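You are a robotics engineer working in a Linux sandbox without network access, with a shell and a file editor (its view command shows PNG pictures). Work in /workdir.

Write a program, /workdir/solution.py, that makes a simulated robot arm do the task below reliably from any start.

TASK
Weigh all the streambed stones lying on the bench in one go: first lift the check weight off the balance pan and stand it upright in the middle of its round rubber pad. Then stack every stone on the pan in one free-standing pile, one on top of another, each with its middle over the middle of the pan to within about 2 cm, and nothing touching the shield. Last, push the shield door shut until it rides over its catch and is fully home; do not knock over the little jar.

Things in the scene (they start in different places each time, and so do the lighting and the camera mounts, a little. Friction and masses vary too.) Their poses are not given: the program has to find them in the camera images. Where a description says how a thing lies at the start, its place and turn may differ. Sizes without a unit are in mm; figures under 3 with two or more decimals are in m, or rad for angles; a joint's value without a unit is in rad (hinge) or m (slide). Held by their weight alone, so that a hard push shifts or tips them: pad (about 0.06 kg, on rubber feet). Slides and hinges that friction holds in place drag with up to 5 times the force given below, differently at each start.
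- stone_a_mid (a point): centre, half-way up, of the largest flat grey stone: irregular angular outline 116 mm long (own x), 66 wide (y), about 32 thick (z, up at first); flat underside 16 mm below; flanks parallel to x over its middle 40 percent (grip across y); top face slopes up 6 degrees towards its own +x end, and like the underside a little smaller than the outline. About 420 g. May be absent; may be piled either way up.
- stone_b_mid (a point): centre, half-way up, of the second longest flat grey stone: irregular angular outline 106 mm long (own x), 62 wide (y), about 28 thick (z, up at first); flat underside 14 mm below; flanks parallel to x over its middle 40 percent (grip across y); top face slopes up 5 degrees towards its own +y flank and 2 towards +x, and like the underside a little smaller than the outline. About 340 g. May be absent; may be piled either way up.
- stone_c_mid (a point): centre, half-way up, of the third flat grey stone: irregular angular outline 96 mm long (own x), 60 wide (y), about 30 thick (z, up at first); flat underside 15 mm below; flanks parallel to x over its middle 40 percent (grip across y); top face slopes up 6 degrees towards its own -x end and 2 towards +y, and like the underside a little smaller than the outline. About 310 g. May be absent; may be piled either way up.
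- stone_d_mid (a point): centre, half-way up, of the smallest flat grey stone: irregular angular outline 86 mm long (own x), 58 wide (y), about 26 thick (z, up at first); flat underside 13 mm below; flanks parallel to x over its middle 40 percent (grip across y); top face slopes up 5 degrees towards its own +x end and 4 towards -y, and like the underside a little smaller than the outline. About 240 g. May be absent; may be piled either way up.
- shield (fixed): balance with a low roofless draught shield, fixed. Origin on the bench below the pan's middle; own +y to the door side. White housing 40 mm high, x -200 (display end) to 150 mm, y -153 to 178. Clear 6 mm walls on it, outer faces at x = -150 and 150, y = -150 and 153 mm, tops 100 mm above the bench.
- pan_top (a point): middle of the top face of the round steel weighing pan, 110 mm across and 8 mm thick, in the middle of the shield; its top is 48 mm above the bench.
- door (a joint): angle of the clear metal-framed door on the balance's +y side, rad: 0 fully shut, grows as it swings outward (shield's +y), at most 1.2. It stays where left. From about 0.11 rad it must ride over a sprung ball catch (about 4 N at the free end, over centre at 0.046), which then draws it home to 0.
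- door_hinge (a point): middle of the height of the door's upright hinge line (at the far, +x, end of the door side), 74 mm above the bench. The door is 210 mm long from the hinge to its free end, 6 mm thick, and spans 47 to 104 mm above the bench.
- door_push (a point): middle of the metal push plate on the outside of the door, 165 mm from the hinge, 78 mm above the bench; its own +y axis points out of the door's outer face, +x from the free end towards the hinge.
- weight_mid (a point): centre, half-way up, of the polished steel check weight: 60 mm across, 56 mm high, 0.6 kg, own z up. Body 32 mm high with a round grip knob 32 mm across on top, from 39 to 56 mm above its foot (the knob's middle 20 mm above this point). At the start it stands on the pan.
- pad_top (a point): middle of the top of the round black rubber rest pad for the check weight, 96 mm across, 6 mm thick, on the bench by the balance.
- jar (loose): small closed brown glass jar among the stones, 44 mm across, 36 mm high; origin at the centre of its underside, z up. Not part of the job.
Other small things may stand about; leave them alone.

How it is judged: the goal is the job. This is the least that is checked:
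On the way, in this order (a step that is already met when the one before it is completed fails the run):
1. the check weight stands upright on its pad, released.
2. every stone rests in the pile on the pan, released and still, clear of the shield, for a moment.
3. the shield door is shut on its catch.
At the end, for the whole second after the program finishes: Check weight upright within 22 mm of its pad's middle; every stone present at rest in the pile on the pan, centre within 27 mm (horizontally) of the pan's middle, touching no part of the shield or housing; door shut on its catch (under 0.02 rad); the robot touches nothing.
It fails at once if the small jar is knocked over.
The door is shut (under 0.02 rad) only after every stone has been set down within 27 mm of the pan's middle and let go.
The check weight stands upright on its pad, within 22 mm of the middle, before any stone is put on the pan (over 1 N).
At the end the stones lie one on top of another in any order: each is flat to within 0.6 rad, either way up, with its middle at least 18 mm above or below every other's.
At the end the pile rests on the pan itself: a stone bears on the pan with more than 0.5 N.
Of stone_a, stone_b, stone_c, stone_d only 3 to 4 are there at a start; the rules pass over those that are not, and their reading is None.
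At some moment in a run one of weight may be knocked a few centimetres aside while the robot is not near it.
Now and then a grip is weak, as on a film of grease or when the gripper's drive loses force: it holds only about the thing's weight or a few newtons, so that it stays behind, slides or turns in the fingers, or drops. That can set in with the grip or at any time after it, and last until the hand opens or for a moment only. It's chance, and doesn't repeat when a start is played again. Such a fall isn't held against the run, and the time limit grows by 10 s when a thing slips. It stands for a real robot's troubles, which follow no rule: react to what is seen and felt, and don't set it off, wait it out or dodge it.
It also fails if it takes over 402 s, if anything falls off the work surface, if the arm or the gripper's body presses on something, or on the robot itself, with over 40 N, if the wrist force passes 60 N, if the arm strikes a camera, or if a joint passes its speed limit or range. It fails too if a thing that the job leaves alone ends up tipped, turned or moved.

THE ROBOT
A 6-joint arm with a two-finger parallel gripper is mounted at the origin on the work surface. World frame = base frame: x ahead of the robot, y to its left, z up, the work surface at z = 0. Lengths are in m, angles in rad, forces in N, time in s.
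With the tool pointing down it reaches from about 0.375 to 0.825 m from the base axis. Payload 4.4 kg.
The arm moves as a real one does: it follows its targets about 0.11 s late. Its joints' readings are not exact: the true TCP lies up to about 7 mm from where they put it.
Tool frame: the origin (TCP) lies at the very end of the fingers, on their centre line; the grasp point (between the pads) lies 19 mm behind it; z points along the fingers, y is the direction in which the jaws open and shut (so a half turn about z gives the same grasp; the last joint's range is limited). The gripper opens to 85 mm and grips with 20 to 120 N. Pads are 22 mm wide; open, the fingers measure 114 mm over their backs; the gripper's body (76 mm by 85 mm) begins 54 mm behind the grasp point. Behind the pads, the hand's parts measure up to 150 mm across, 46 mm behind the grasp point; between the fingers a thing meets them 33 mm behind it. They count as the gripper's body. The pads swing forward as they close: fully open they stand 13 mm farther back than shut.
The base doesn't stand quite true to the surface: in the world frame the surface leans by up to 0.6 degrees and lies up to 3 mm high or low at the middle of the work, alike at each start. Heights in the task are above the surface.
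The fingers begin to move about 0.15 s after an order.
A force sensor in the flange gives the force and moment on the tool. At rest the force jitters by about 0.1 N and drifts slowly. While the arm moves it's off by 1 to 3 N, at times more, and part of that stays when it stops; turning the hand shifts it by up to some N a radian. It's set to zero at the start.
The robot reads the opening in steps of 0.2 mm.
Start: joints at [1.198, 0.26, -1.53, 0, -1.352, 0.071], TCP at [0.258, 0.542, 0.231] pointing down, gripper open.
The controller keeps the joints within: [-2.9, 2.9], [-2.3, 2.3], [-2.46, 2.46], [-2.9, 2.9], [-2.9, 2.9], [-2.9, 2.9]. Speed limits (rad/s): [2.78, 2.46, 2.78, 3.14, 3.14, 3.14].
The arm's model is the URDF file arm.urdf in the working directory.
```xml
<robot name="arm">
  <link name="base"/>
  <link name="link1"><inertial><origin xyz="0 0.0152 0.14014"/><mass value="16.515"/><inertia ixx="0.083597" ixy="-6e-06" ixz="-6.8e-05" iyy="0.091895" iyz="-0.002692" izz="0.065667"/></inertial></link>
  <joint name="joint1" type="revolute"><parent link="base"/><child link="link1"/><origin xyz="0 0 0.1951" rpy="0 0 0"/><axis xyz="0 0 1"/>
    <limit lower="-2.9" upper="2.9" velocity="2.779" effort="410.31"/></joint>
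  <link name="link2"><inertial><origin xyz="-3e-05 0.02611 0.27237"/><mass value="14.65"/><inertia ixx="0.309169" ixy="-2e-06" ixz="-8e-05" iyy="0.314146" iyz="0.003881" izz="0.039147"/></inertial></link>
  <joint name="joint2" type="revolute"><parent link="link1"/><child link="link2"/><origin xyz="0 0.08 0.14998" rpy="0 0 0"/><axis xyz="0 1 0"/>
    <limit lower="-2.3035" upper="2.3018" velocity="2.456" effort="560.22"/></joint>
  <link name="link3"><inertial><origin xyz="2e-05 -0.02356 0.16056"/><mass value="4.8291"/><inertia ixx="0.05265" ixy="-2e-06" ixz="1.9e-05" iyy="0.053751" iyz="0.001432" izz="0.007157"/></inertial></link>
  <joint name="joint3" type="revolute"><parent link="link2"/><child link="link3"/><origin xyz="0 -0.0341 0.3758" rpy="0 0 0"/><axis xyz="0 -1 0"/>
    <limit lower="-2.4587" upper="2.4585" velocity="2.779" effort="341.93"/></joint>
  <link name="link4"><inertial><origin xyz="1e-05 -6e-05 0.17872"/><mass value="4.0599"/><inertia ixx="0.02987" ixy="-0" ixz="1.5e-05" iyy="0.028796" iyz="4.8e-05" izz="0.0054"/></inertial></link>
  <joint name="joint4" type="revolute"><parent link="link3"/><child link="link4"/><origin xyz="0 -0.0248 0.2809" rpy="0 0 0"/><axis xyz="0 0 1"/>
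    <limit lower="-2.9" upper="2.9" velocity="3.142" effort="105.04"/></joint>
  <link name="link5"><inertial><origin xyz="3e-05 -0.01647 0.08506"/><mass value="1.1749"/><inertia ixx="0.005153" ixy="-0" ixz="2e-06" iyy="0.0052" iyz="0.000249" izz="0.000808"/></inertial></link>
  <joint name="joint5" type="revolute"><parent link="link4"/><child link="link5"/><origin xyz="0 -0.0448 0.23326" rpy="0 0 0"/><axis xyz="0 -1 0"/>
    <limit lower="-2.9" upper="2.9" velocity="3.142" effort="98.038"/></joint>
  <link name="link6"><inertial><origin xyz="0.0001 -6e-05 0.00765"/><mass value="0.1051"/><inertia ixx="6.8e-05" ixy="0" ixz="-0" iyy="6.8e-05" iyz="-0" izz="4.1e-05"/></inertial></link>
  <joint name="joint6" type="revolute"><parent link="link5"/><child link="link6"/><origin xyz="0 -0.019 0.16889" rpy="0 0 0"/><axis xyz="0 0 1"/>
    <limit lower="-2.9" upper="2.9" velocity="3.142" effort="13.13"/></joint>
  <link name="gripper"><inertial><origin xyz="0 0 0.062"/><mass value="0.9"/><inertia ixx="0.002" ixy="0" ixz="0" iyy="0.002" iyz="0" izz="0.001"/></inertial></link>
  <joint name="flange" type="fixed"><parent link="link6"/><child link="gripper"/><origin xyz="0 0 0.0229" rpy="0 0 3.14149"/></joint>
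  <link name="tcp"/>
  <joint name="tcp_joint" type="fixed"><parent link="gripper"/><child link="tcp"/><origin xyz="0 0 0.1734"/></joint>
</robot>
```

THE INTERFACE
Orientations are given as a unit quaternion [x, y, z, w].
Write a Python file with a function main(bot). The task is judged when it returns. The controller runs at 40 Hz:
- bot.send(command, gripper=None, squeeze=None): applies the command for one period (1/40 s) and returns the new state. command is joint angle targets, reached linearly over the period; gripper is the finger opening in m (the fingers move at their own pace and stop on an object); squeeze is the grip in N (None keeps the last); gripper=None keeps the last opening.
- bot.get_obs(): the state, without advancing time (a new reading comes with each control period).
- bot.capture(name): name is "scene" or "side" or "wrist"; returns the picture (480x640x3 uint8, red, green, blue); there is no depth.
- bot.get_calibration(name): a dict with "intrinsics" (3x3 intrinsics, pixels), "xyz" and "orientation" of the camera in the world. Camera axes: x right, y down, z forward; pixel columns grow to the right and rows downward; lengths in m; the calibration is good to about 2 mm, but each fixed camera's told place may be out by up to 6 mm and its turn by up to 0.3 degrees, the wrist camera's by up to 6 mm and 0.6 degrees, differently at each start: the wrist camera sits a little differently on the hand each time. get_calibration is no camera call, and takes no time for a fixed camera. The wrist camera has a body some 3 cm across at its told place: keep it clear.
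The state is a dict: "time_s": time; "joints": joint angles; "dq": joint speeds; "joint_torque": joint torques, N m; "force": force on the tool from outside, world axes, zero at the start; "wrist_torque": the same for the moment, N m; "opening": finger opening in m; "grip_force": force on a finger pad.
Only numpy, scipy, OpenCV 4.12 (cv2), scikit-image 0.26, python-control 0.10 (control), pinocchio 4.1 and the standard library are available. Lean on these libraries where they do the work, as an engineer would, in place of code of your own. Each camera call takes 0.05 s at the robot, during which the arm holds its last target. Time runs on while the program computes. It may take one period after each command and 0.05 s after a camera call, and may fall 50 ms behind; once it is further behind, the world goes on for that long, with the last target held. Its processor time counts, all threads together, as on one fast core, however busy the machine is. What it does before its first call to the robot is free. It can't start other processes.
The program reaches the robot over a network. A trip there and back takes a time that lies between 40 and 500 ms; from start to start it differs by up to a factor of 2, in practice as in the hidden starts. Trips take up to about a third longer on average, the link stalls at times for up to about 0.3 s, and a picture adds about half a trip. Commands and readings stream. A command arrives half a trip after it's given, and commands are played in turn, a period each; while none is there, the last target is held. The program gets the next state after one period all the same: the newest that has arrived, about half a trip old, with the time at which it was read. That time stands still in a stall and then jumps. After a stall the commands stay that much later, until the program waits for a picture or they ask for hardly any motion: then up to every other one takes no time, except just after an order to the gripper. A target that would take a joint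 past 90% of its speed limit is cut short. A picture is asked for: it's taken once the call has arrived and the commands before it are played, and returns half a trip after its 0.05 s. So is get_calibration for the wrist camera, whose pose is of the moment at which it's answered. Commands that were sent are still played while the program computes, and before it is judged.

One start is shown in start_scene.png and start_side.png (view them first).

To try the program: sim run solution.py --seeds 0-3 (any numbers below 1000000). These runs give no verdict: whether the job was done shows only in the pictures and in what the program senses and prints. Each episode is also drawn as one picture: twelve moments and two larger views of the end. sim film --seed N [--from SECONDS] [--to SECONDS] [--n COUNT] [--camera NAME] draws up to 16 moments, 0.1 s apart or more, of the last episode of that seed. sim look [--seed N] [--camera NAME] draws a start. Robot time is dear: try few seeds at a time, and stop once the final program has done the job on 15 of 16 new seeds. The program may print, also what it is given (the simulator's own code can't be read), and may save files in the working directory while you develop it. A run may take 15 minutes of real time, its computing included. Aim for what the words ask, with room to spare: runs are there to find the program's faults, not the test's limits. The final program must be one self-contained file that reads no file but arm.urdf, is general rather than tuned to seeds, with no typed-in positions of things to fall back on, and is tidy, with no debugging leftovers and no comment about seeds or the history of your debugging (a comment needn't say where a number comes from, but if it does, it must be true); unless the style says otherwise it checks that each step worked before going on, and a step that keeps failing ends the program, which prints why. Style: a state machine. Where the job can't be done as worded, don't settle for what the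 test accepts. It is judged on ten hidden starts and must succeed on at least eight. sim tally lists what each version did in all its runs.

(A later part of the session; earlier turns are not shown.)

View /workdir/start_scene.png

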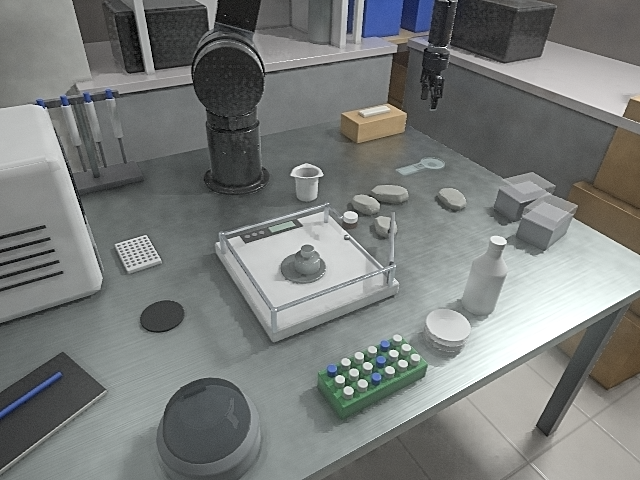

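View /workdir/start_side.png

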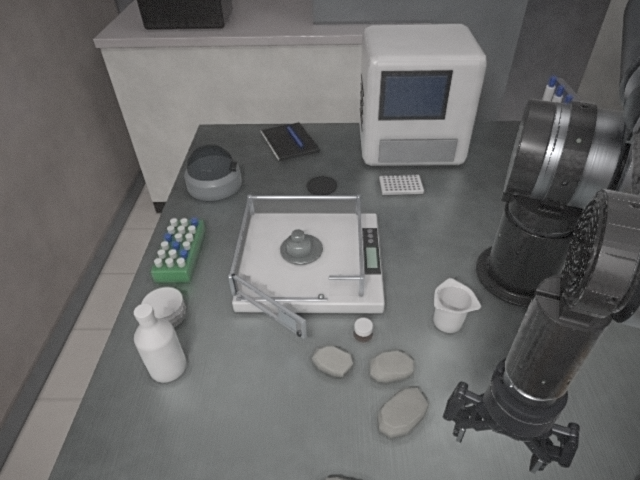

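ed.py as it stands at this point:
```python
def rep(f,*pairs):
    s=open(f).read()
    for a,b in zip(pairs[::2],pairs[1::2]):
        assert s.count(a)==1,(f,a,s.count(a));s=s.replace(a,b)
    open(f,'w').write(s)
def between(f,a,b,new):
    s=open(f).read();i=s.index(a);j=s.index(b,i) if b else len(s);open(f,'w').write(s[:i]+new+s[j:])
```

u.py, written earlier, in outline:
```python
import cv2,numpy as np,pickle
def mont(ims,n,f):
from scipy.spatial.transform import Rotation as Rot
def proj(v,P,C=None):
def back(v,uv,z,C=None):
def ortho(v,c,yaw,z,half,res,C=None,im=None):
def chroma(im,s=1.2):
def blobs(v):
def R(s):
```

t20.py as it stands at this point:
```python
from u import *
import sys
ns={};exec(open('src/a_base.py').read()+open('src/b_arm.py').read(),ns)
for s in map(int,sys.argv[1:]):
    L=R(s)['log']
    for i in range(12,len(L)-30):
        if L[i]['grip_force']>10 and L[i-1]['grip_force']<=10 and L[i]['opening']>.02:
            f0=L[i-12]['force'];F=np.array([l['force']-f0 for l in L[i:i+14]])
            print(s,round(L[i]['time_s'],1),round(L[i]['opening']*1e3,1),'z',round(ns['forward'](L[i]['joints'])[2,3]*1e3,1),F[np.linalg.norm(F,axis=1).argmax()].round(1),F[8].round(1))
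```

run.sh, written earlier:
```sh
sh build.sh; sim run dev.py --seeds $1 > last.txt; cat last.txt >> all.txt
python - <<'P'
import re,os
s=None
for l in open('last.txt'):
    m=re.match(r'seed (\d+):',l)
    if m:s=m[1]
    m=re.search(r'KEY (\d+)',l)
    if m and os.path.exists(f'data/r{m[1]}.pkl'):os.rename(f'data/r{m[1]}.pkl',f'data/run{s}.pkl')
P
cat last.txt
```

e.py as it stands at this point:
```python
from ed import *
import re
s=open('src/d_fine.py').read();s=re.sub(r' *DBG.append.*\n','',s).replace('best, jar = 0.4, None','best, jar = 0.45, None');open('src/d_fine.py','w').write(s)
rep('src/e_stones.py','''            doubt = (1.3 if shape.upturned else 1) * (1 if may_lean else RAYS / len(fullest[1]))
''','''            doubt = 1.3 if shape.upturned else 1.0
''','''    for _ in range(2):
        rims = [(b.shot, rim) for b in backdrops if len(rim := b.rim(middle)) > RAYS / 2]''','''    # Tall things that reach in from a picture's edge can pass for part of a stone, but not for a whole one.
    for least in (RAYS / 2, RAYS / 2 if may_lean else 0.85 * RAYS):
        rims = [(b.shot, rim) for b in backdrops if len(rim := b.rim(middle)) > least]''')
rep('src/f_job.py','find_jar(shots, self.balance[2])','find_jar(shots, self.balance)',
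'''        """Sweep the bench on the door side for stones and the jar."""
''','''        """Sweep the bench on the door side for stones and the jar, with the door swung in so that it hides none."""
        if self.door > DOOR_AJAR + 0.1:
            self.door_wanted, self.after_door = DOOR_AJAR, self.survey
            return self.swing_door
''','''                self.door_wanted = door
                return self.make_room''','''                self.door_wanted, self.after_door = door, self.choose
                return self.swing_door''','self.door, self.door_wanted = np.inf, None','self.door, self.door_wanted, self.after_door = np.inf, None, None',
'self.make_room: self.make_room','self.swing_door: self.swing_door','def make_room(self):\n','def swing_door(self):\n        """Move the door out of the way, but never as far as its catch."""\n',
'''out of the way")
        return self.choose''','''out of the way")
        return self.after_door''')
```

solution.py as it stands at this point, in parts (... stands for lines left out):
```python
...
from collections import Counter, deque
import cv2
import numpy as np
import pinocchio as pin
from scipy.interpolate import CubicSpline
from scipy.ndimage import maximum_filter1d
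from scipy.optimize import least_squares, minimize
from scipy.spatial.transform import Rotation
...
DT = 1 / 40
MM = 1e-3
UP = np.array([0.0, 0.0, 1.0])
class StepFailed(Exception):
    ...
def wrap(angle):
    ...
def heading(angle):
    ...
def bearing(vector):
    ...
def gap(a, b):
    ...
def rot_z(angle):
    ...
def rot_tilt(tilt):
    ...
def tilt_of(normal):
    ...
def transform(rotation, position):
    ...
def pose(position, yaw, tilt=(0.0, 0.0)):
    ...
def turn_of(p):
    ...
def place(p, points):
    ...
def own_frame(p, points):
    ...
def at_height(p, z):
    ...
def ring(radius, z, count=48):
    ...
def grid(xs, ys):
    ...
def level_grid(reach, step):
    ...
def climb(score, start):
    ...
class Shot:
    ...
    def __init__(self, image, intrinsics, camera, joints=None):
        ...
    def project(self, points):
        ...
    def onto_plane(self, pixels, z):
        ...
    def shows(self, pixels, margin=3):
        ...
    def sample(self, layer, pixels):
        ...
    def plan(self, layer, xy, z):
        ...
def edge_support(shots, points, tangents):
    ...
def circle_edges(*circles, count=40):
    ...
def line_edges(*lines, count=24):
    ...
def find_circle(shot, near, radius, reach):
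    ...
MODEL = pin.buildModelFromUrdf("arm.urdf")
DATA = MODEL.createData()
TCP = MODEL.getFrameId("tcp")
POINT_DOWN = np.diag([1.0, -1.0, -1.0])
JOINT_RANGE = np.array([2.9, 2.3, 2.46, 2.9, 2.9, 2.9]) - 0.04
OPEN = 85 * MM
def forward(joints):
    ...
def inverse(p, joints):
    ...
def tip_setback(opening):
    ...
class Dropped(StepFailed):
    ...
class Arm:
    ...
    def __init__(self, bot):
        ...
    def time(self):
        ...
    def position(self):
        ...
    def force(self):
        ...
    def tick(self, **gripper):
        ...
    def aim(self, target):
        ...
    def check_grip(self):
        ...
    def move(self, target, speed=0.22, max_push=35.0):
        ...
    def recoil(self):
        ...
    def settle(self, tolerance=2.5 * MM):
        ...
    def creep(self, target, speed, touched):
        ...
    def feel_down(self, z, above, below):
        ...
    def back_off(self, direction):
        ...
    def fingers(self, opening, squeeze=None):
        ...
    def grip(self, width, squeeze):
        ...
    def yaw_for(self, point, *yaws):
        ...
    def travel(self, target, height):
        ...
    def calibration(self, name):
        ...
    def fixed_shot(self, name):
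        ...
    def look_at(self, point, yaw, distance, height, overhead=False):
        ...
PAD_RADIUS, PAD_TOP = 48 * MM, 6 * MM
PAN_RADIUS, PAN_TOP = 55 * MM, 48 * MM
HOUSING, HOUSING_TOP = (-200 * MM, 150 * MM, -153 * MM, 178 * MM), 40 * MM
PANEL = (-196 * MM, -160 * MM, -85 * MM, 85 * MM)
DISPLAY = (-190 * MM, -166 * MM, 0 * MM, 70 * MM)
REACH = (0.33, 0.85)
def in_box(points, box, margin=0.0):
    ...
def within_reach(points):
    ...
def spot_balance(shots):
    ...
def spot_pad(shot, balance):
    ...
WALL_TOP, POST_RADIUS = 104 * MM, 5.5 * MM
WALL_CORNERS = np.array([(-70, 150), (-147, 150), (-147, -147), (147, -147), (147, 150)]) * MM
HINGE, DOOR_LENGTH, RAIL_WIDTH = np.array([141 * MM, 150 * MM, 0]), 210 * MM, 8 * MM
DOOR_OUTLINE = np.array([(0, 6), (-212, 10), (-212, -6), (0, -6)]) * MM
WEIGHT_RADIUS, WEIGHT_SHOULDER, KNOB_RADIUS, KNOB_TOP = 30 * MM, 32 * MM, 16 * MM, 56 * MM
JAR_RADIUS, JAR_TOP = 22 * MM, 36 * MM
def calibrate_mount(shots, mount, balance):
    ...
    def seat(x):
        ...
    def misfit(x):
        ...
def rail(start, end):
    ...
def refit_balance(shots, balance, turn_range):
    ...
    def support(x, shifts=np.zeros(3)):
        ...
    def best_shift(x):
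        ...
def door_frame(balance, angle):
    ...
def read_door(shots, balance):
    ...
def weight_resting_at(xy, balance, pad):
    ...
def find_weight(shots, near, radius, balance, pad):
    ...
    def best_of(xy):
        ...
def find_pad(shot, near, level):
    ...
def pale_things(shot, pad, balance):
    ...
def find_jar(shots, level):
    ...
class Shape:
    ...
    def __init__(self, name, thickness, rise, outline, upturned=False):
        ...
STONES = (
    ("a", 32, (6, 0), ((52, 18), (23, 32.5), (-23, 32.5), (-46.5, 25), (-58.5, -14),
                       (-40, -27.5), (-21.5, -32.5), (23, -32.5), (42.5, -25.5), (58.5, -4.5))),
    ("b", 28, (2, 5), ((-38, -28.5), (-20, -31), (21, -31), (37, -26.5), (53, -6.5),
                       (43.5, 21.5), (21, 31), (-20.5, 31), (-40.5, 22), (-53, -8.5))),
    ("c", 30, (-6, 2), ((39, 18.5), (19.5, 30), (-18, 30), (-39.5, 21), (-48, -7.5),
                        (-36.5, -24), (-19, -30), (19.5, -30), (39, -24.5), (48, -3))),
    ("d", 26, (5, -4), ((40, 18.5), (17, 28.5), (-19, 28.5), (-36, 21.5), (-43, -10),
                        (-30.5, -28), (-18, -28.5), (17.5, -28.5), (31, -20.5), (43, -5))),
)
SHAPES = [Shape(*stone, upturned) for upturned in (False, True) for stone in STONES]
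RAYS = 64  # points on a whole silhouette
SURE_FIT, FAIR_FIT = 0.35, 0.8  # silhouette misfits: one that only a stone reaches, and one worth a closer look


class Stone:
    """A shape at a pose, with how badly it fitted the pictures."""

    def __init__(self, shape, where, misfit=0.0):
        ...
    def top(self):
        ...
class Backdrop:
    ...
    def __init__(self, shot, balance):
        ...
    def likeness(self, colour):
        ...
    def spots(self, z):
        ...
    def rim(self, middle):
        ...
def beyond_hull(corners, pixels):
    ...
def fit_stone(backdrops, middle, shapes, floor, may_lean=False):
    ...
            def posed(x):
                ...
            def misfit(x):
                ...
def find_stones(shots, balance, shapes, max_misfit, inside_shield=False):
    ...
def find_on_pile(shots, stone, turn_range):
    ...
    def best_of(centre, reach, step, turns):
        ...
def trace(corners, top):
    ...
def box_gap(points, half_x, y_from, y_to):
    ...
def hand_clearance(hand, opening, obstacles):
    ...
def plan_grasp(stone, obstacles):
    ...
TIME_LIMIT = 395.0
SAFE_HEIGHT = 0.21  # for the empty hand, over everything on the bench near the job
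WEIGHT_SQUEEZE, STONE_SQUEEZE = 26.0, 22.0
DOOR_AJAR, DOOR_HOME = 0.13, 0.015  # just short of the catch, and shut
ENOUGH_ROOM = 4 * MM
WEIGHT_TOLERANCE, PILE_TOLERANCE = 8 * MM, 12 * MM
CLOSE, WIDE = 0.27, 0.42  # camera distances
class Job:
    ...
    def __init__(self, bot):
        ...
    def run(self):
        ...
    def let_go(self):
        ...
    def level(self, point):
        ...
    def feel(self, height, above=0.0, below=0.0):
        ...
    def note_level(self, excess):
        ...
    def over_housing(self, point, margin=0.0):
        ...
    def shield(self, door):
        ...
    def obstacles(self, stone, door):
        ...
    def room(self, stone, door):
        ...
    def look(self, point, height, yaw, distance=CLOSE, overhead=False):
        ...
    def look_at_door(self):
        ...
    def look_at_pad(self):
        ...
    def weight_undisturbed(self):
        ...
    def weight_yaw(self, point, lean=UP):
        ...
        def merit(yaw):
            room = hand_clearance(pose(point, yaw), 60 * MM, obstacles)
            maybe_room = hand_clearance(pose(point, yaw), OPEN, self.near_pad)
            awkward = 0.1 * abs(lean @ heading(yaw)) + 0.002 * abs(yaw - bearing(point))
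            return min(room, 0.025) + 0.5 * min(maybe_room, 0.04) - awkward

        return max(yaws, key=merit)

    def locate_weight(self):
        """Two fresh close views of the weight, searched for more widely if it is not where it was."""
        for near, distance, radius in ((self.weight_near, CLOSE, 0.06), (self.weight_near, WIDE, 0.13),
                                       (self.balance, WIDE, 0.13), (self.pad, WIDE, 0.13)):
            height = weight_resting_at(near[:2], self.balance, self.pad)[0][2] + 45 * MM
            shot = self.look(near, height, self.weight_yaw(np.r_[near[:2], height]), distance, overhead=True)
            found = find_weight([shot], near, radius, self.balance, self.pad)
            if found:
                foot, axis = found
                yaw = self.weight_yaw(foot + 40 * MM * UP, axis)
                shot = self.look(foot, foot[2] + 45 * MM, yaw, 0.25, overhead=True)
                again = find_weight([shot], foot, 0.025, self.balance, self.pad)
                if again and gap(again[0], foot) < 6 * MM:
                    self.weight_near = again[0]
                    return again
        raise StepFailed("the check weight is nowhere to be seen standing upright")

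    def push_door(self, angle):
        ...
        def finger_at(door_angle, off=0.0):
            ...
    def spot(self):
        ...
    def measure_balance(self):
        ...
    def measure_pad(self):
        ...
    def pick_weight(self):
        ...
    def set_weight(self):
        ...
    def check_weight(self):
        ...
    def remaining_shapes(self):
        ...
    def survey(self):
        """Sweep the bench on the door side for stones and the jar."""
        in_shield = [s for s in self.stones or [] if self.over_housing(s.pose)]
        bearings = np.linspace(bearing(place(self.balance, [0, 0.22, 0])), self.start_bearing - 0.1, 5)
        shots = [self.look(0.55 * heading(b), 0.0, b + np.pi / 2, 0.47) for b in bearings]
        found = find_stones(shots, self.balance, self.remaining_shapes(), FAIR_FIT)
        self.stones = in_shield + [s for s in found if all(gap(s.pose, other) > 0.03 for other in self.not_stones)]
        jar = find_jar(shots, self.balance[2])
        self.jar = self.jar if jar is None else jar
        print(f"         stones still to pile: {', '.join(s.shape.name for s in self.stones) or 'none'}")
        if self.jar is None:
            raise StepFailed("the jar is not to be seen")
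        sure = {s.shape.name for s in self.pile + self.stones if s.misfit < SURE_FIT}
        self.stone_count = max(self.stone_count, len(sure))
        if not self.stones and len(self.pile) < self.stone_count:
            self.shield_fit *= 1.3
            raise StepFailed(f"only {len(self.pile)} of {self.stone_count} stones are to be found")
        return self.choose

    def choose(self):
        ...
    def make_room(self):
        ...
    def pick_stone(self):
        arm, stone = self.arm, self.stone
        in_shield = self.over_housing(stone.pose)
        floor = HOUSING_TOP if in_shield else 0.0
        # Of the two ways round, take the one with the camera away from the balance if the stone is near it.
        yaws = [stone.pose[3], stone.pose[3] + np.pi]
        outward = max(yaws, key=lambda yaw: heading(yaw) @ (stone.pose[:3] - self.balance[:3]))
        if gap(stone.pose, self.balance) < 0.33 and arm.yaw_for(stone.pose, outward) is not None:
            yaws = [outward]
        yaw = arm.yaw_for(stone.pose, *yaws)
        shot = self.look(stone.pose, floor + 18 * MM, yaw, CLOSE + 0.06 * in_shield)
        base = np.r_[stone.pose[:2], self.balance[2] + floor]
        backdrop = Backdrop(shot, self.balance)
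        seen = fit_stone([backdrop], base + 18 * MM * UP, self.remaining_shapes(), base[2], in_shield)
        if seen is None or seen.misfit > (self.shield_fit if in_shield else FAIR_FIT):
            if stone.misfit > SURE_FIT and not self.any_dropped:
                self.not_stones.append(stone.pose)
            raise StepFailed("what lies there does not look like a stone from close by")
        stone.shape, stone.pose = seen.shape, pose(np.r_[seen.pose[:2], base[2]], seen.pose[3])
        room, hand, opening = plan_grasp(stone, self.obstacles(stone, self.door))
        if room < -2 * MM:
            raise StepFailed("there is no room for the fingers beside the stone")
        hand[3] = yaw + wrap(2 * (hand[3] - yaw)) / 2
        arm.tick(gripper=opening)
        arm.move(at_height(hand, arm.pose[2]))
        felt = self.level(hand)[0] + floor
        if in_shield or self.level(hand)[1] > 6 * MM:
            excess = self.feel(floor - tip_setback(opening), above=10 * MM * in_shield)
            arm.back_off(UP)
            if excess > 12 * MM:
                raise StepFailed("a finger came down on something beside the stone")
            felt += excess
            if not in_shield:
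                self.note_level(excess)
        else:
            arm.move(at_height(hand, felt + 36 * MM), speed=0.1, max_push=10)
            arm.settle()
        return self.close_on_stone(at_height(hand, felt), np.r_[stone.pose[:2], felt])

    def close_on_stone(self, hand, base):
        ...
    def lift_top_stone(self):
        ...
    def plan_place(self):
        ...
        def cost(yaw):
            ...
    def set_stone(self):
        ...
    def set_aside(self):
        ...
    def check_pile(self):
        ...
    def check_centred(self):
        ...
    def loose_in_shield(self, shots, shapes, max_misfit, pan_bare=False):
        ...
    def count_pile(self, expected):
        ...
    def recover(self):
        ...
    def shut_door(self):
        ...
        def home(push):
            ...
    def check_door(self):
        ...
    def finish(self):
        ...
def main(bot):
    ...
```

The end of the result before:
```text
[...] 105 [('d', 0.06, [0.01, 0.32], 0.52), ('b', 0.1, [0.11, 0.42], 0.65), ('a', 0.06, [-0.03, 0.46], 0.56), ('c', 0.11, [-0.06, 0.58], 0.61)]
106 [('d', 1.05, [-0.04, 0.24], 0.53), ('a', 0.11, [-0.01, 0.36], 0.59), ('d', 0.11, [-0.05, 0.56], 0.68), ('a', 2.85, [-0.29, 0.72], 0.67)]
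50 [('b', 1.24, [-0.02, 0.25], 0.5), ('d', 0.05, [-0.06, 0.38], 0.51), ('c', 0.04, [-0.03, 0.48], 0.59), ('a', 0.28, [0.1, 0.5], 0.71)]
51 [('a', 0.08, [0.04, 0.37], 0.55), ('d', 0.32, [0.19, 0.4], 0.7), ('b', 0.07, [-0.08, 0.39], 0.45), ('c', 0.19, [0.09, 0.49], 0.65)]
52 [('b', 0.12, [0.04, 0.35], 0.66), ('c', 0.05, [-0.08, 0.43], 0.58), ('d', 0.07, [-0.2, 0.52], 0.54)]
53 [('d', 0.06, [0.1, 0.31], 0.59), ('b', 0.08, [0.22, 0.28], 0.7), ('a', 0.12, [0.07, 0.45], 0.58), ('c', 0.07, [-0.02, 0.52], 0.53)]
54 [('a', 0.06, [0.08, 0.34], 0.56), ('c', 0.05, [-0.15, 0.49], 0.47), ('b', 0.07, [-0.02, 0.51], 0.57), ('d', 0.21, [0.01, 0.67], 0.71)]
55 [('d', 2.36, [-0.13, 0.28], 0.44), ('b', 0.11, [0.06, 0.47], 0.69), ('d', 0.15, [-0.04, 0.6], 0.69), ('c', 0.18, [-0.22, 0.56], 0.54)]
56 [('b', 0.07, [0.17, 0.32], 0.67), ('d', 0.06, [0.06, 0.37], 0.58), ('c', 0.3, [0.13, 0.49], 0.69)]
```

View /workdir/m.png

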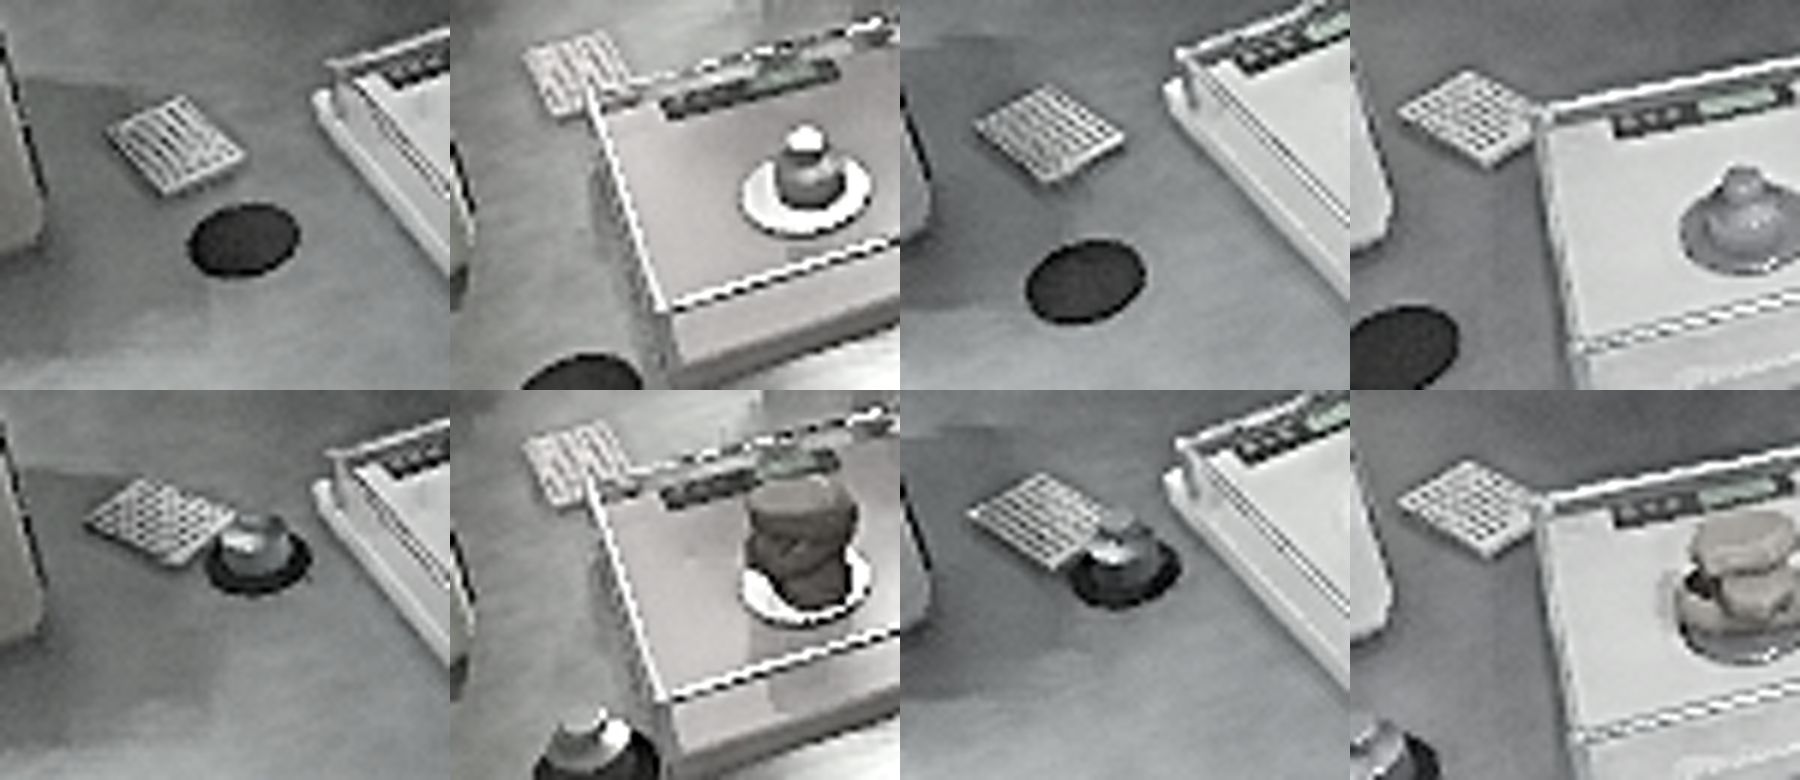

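```bash
cd /workdir && cat > e.py <<'E'
from ed import *
rep('src/f_job.py','''        # Of the two ways round, take the one with the camera away from the balance if the stone is near it.
        yaws = [stone.pose[3], stone.pose[3] + np.pi]
        outward = max(yaws, key=lambda yaw: heading(yaw) @ (stone.pose[:3] - self.balance[:3]))
        if gap(stone.pose, self.balance) < 0.33 and arm.yaw_for(stone.pose, outward) is not None:
            yaws = [outward]
        yaw = arm.yaw_for(stone.pose, *yaws)
''','''        yaw = self.stone_yaw(stone)
''','''    def locate_weight(self):''','''    def stone_yaw(self, stone):
        """Hand yaw along the stone, if possible with the camera away from the balance or the far bench's clutter."""
        point = stone.pose[:3]
        yaws = [stone.pose[3], stone.pose[3] + np.pi]
        by_balance, far_out = gap(point, self.balance) < 0.33, np.hypot(*point[:2]) > 0.65
        away = point - self.balance[:3] if by_balance else -point
        safer = max(yaws, key=lambda yaw: heading(yaw) @ away)
        if (by_balance or far_out) and self.arm.yaw_for(point, safer) is not None:
            yaws = [safer]
        return self.arm.yaw_for(point, *yaws)

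    def locate_weight(self):''','self.remaining_shapes(), FAIR_FIT)\n        self.stones = in_shield','self.remaining_shapes(), ROUGH_FIT)\n        self.stones = in_shield')
rep('src/e_stones.py','SURE_FIT, FAIR_FIT = 0.35, 0.8  # silhouette misfits: one that only a stone reaches, and one worth a closer look','SURE_FIT, FAIR_FIT, ROUGH_FIT = 0.4, 0.8, 1.3  # silhouette misfits: surely a stone, fit to grip, worth a closer look')
E
python e.py && sh run.sh 50,105,106 | grep -v -E "s  (choose|check_|set_|spot|measure|finish)[a-z_]*$"; awk 'length>120' solution.py
```

```text
undefined set() unused {None}
seed 50: ran (264.02 s, 6.46 s of it while the program computed)
  peaks (forces smoothed over 0.04 s; joint_speed as a share of its limit): {'wrist_N': 20.72, 'joint_speed': 0.68}
  printed:
     28.9 s  pick_weight
             the weight stands 1 mm from the pad's middle
     64.8 s  survey
     64.8 s  swing_door
     80.2 s  survey
             stones still to pile: b, d, c, a
     91.0 s  pick_stone
             stone a lies 3 mm from the pan's middle
    124.4 s  pick_stone
             stone b lies 2 mm from the pan's middle
    154.6 s  pick_stone
    166.7 s  set_stone failed: the load left the fingers
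    167.7 s  recover
             stone b lies 2 mm from the pan's middle
    177.0 s  survey
             stones still to pile: d, c
    189.4 s  pick_stone
             stone c lies 1 mm from the pan's middle
    213.4 s  pick_stone
             stone d lies 1 mm from the pan's middle
    241.1 s  shut_door
             the door stands at -0.004 rad
    260.8 s  done: 4 stones piled, weight on its pad, door shut
seed 105: ran (271.47 s, 6.67 s of it while the program computed)
  peaks (forces smoothed over 0.04 s; joint_speed as a share of its limit): {'wrist_N': 29.79, 'joint_speed': 0.68}
  printed:
     30.2 s  pick_weight
             the weight stands 7 mm from the pad's middle
     70.1 s  survey
     70.1 s  swing_door
     85.8 s  survey
             stones still to pile: d, b, a, c
     96.9 s  pick_stone
             stone a lies 1 mm from the pan's middle
    131.0 s  pick_stone
             stone b lies 2 mm from the pan's middle
    160.1 s  pick_stone
             stone c lies 2 mm from the pan's middle
    188.3 s  pick_stone
    200.1 s  set_stone failed: the load left the fingers
    200.8 s  recover
             stone c lies 2 mm from the pan's middle
    209.8 s  survey
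             stones still to pile: d
    222.8 s  pick_stone
             stone d lies 2 mm from the pan's middle
    249.0 s  shut_door
             the door stands at 0.000 rad
    268.2 s  done: 4 stones piled, weight on its pad, door shut
seed 106: ran (251.77 s, 6.44 s of it while the program computed)
  peaks (forces smoothed over 0.04 s; joint_speed as a share of its limit): {'wrist_N': 25.58, 'joint_speed': 0.68}
  printed:
     29.0 s  pick_weight
             the weight stands 1 mm from the pad's middle
     68.0 s  survey
     68.0 s  swing_door
     84.4 s  survey
             stones still to pile: c, a, d
     94.7 s  pick_stone
             stone a lies 2 mm from the pan's middle
    126.8 s  swing_door
    144.6 s  pick_stone
             stone c lies 3 mm from the pan's middle
    169.4 s  pick_stone
             stone d lies 1 mm from the pan's middle
    201.1 s  survey
    201.1 s  swing_door
    217.9 s  survey
             stones still to pile: none
    227.4 s  shut_door
             the door stands at -0.004 rad
    248.5 s  done: 3 stones piled, weight on its pad, door shut
3 run
```

```bash
cd /workdir && python -c "
from u import *
show(50,164.9,166.7,4);print();show(105,198.2,200.1,4)"; python t20.py 50 105 106
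```

```text
164.92 [498.3 324.5   0.8] [0.1 0.  0.1] [-0.1 -2.2  0.2] [-0.09 -0.    0.1 ] 65.0 0.0
165.03 [498.3 324.5   0.8] [0.1 0.  0.1] [ 0.2 -2.1  0.3] [-0.09 -0.    0.1 ] 65.0 0.0
165.12 [498.3 324.5   0.8] [0.1 0.  0.1] [ 0.1 -1.9 -0.4] [-0.09 -0.01  0.1 ] 64.4 0.0
165.22 [498.3 324.5   0.8] [0.2 0.1 0.2] [-1.1 -1.9 19.7] [0.   0.36 0.11] 59.6 21.7
165.31 [498.3 324.5   0.8] [0.2 0.1 0.2] [-1.3 -1.6 19.1] [-0.01  0.37  0.11] 59.6 21.6
165.43 [498.3 324.5   1. ] [ 0.2  0.1 -0. ] [-1.1 -2.4 19.1] [-0.01  0.36  0.11] 59.6 21.6
165.53 [498.3 324.5   3.6] [ 0.2  0.1 -2.6] [-0.7 -2.1 19.3] [-0.01  0.37  0.11] 59.6 21.6
165.62 [498.3 324.5  10.4] [ 0.2  0.1 -9.4] [-1.1 -1.4 19.2] [-0.01  0.36  0.11] 59.6 21.6
165.72 [498.3 324.5  21.9] [  0.2   0.1 -20.9] [-0.8 -1.9 19.5] [-0.01  0.37  0.11] 59.6 21.6
165.82 [498.3 324.5  37.8] [  0.2   0.1 -36.8] [-1.1 -2.1 19.2] [-0.01  0.37  0.11] 59.6 21.6
165.93 [498.3 324.5  56.8] [  0.2   0.1 -55.7] [-0.4 -2.3  8.3] [-0.08  0.26  0.11] 59.6 21.7
166.03 [498.3 324.5  77.2] [ -1.9  -1.5 -73.2] [ 0.6 -1.9 -3.6] [-0.1  -0.03  0.12] 59.6 24.6
166.12 [498.3 324.5  97.1] [ -4.3  -3.3 -82.8] [ 0.7 -1.8 -4.4] [-0.09 -0.05  0.13] 59.6 24.6
166.22 [498.3 324.5 114.7] [ -5.3  -4.1 -82.6] [-0.  -3.5 -1.2] [-0.12 -0.03  0.13] 58.0 0.0
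166.32 [498.3 324.5 128.5] [ -4.2  -3.2 -73.7] [ 0.1 -2.7  1. ] [-0.08 -0.04  0.11] 42.8 0.0
166.41 [498.3 324.5 137.7] [ -2.9  -2.2 -63.4] [ 0.5 -1.7 -0.6] [-0.08 -0.05  0.11] 29.7 0.0
166.53 [498.3 324.5 142.2] [ -1.9  -1.5 -43.3] [ 0.6 -1.6  1.2] [-0.1  -0.04  0.11] 11.1 0.0
166.62 [498.3 324.5 143.3] [ -1.6  -1.2 -26.7] [ 0.3 -2.3  0.3] [-0.09 -0.04  0.11] 0.0 0.0

198.22 [509.2  80.8   0.4] [ 0.1 -0.   0.1] [ 0.6 -0.7 -0.3] [ 0.01  0.03 -0.03] 62.0 0.0
198.32 [509.2  80.8   0.4] [ 0.1 -0.   0.1] [ 0.5 -0.3 -0.2] [ 0.    0.03 -0.03] 62.0 0.0
198.42 [509.2  80.8   0.4] [ 0.2 -0.   0.2] [-2.1 -1.3 12.9] [-0.13  0.73 -0.03] 57.6 21.2
198.49 [509.2  80.8   0.4] [ 0.2 -0.   0.2] [-0.   1.1 17.3] [ 0.32  0.21 -0.04] 57.6 22.2
198.62 [509.2  80.8   0.4] [ 0.1 -0.   0.1] [ 0.9 -0.3  1.3] [-0.02 -0.11 -0.02] 57.4 25.1
198.72 [509.2  80.8   1.3] [ 0.1 -0.  -0.8] [ 0.8 -0.2 -1.1] [-0.01  0.08 -0.03] 57.8 10.4
198.78 [509.2  80.8   5. ] [ 0.1 -0.  -4.5] [ 0.4 -0.4 -1.5] [ 0.01  0.08 -0.03] 57.8 9.3
198.78 [509.2  80.8  12.8] [  0.1  -0.  -12.3] [ 0.4 -0.4 -1.5] [ 0.01  0.08 -0.03] 57.8 9.3
199.03 [509.2  80.8  24.9] [  0.1  -0.  -24.4] [ 0.5 -0.6 -1.4] [ 0.01  0.07 -0.03] 57.8 8.9
199.12 [509.2  80.8  41. ] [  0.1  -0.  -40.5] [ 0.5 -0.2 -1.2] [ 0.01  0.07 -0.03] 57.8 8.9
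199.21 [509.2  80.8  60.3] [  0.1  -0.  -59.8] [ 0.7 -0.5 -1.2] [ 0.01  0.07 -0.03] 57.8 8.9
199.32 [509.2  80.8  81.4] [  0.1  -0.  -80.9] [ 0.7 -0.4 -1.6] [ 0.02  0.08 -0.03] 57.8 8.9
199.42 [509.2  80.8 102.9] [  -2.1   -0.6 -100.5] [ 1.2 -0.2 -1.9] [-0.03 -0.05 -0.03] 57.8 8.3
199.53 [509.2  80.8 123.2] [  -4.8   -1.3 -111.6] [ 1.7 -0.6 -2.2] [-0.08 -0.05 -0.03] 57.8 4.1
199.62 [509.2  80.8 141. ] [  -5.9   -1.5 -115.5] [ 0.7 -0.2 -1.2] [ 0.    0.04 -0.01] 46.5 0.0
199.72 [509.2  80.8 155.2] [  -6.1   -1.6 -108.7] [ 0.9 -0.6 -1.1] [ 0.    0.07 -0.06] 29.5 0.0
199.82 [509.2  80.8 165.2] [ -5.   -1.3 -96.7] [ 1.6 -0.6 -0.5] [-0.    0.04 -0.03] 13.3 0.0
199.92 [509.2  80.8 170.8] [ -4.1  -1.1 -82. ] [ 0.3 -1.7  0.5] [ 0.02  0.03 -0.05] 0.4 0.0
200.01 [509.2  80.8 172.9] [ -3.6  -0.9 -64.2] [ 1.  -0.6 -0.2] [-0.    0.05 -0.04] 0.0 0.0
200.10 [509.2  80.8 173.1] [ -3.2  -0.8 -45.9] [ 1.8 -1.6 -0.9] [ 0.01  0.05 -0.04] 0.0 0.0
50 46.9 30.7 z 87.5 [-4.  -2.4 21.1] [-3.9 -2.1 20.5]
50 103.0 85.0 z -11.7 [-4.4 -1.7 19.8] [-4.3 -1.4 19.5]
50 106.2 65.7 z -1.4 [-0.9  0.8 20.5] [-0.5  0.8 17.2]
50 138.7 61.6 z -1.6 [3.  0.6 9.5] [ 0.6 -0.1 -2.7]
50 165.2 59.8 z 0.9 [-2.  -3.3 29.5] [-1.1  0.4 19.2]
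50 199.4 59.6 z 1.0 [ 0.3 -1.9 22.3] [ 0.3 -2.8 19. ]
50 225.1 57.6 z -0.4 [-4.1  1.6 18.8] [-0.9  0.7  3.2]
105 50.2 30.7 z 86.7 [-1.2  1.2 16.4] [-1.   0.7 15.9]
105 108.6 85.0 z -12.8 [-7.5 -0.4 20.8] [-4.9  0.6 19.6]
105 112.4 65.7 z -0.8 [-0.5  0.2  6.6] [-0.3 -0.3 -4.1]
105 141.5 61.6 z -0.4 [-1.6 -0.1 22.2] [-1.2 -0.1 20.7]
105 171.3 59.6 z -0.1 [-2.6 -1.3 25.3] [ 1.1  0.2 13.8]
105 198.4 57.6 z 0.6 [-0.2  1.8 18.4] [ 0.5 -0.   2. ]
105 233.8 57.6 z 0.6 [-0.7 -0.1 19.2] [ 1.4 -0.2  1.7]
106 47.2 30.7 z 87.8 [-0.4 -2.  18.1] [-1.2 -3.  17. ]
106 109.4 65.7 z -1.6 [ 5.5  7.8 21.6] [ 0.9  0.3 -1.7]
106 153.3 59.6 z 0.1 [-1.8  2.2 16.4] [-1.9  1.8 15.9]
106 184.5 57.6 z 0.4 [ 1.8  1.2 16.2] [ 1.8  0.4 12.5]
```

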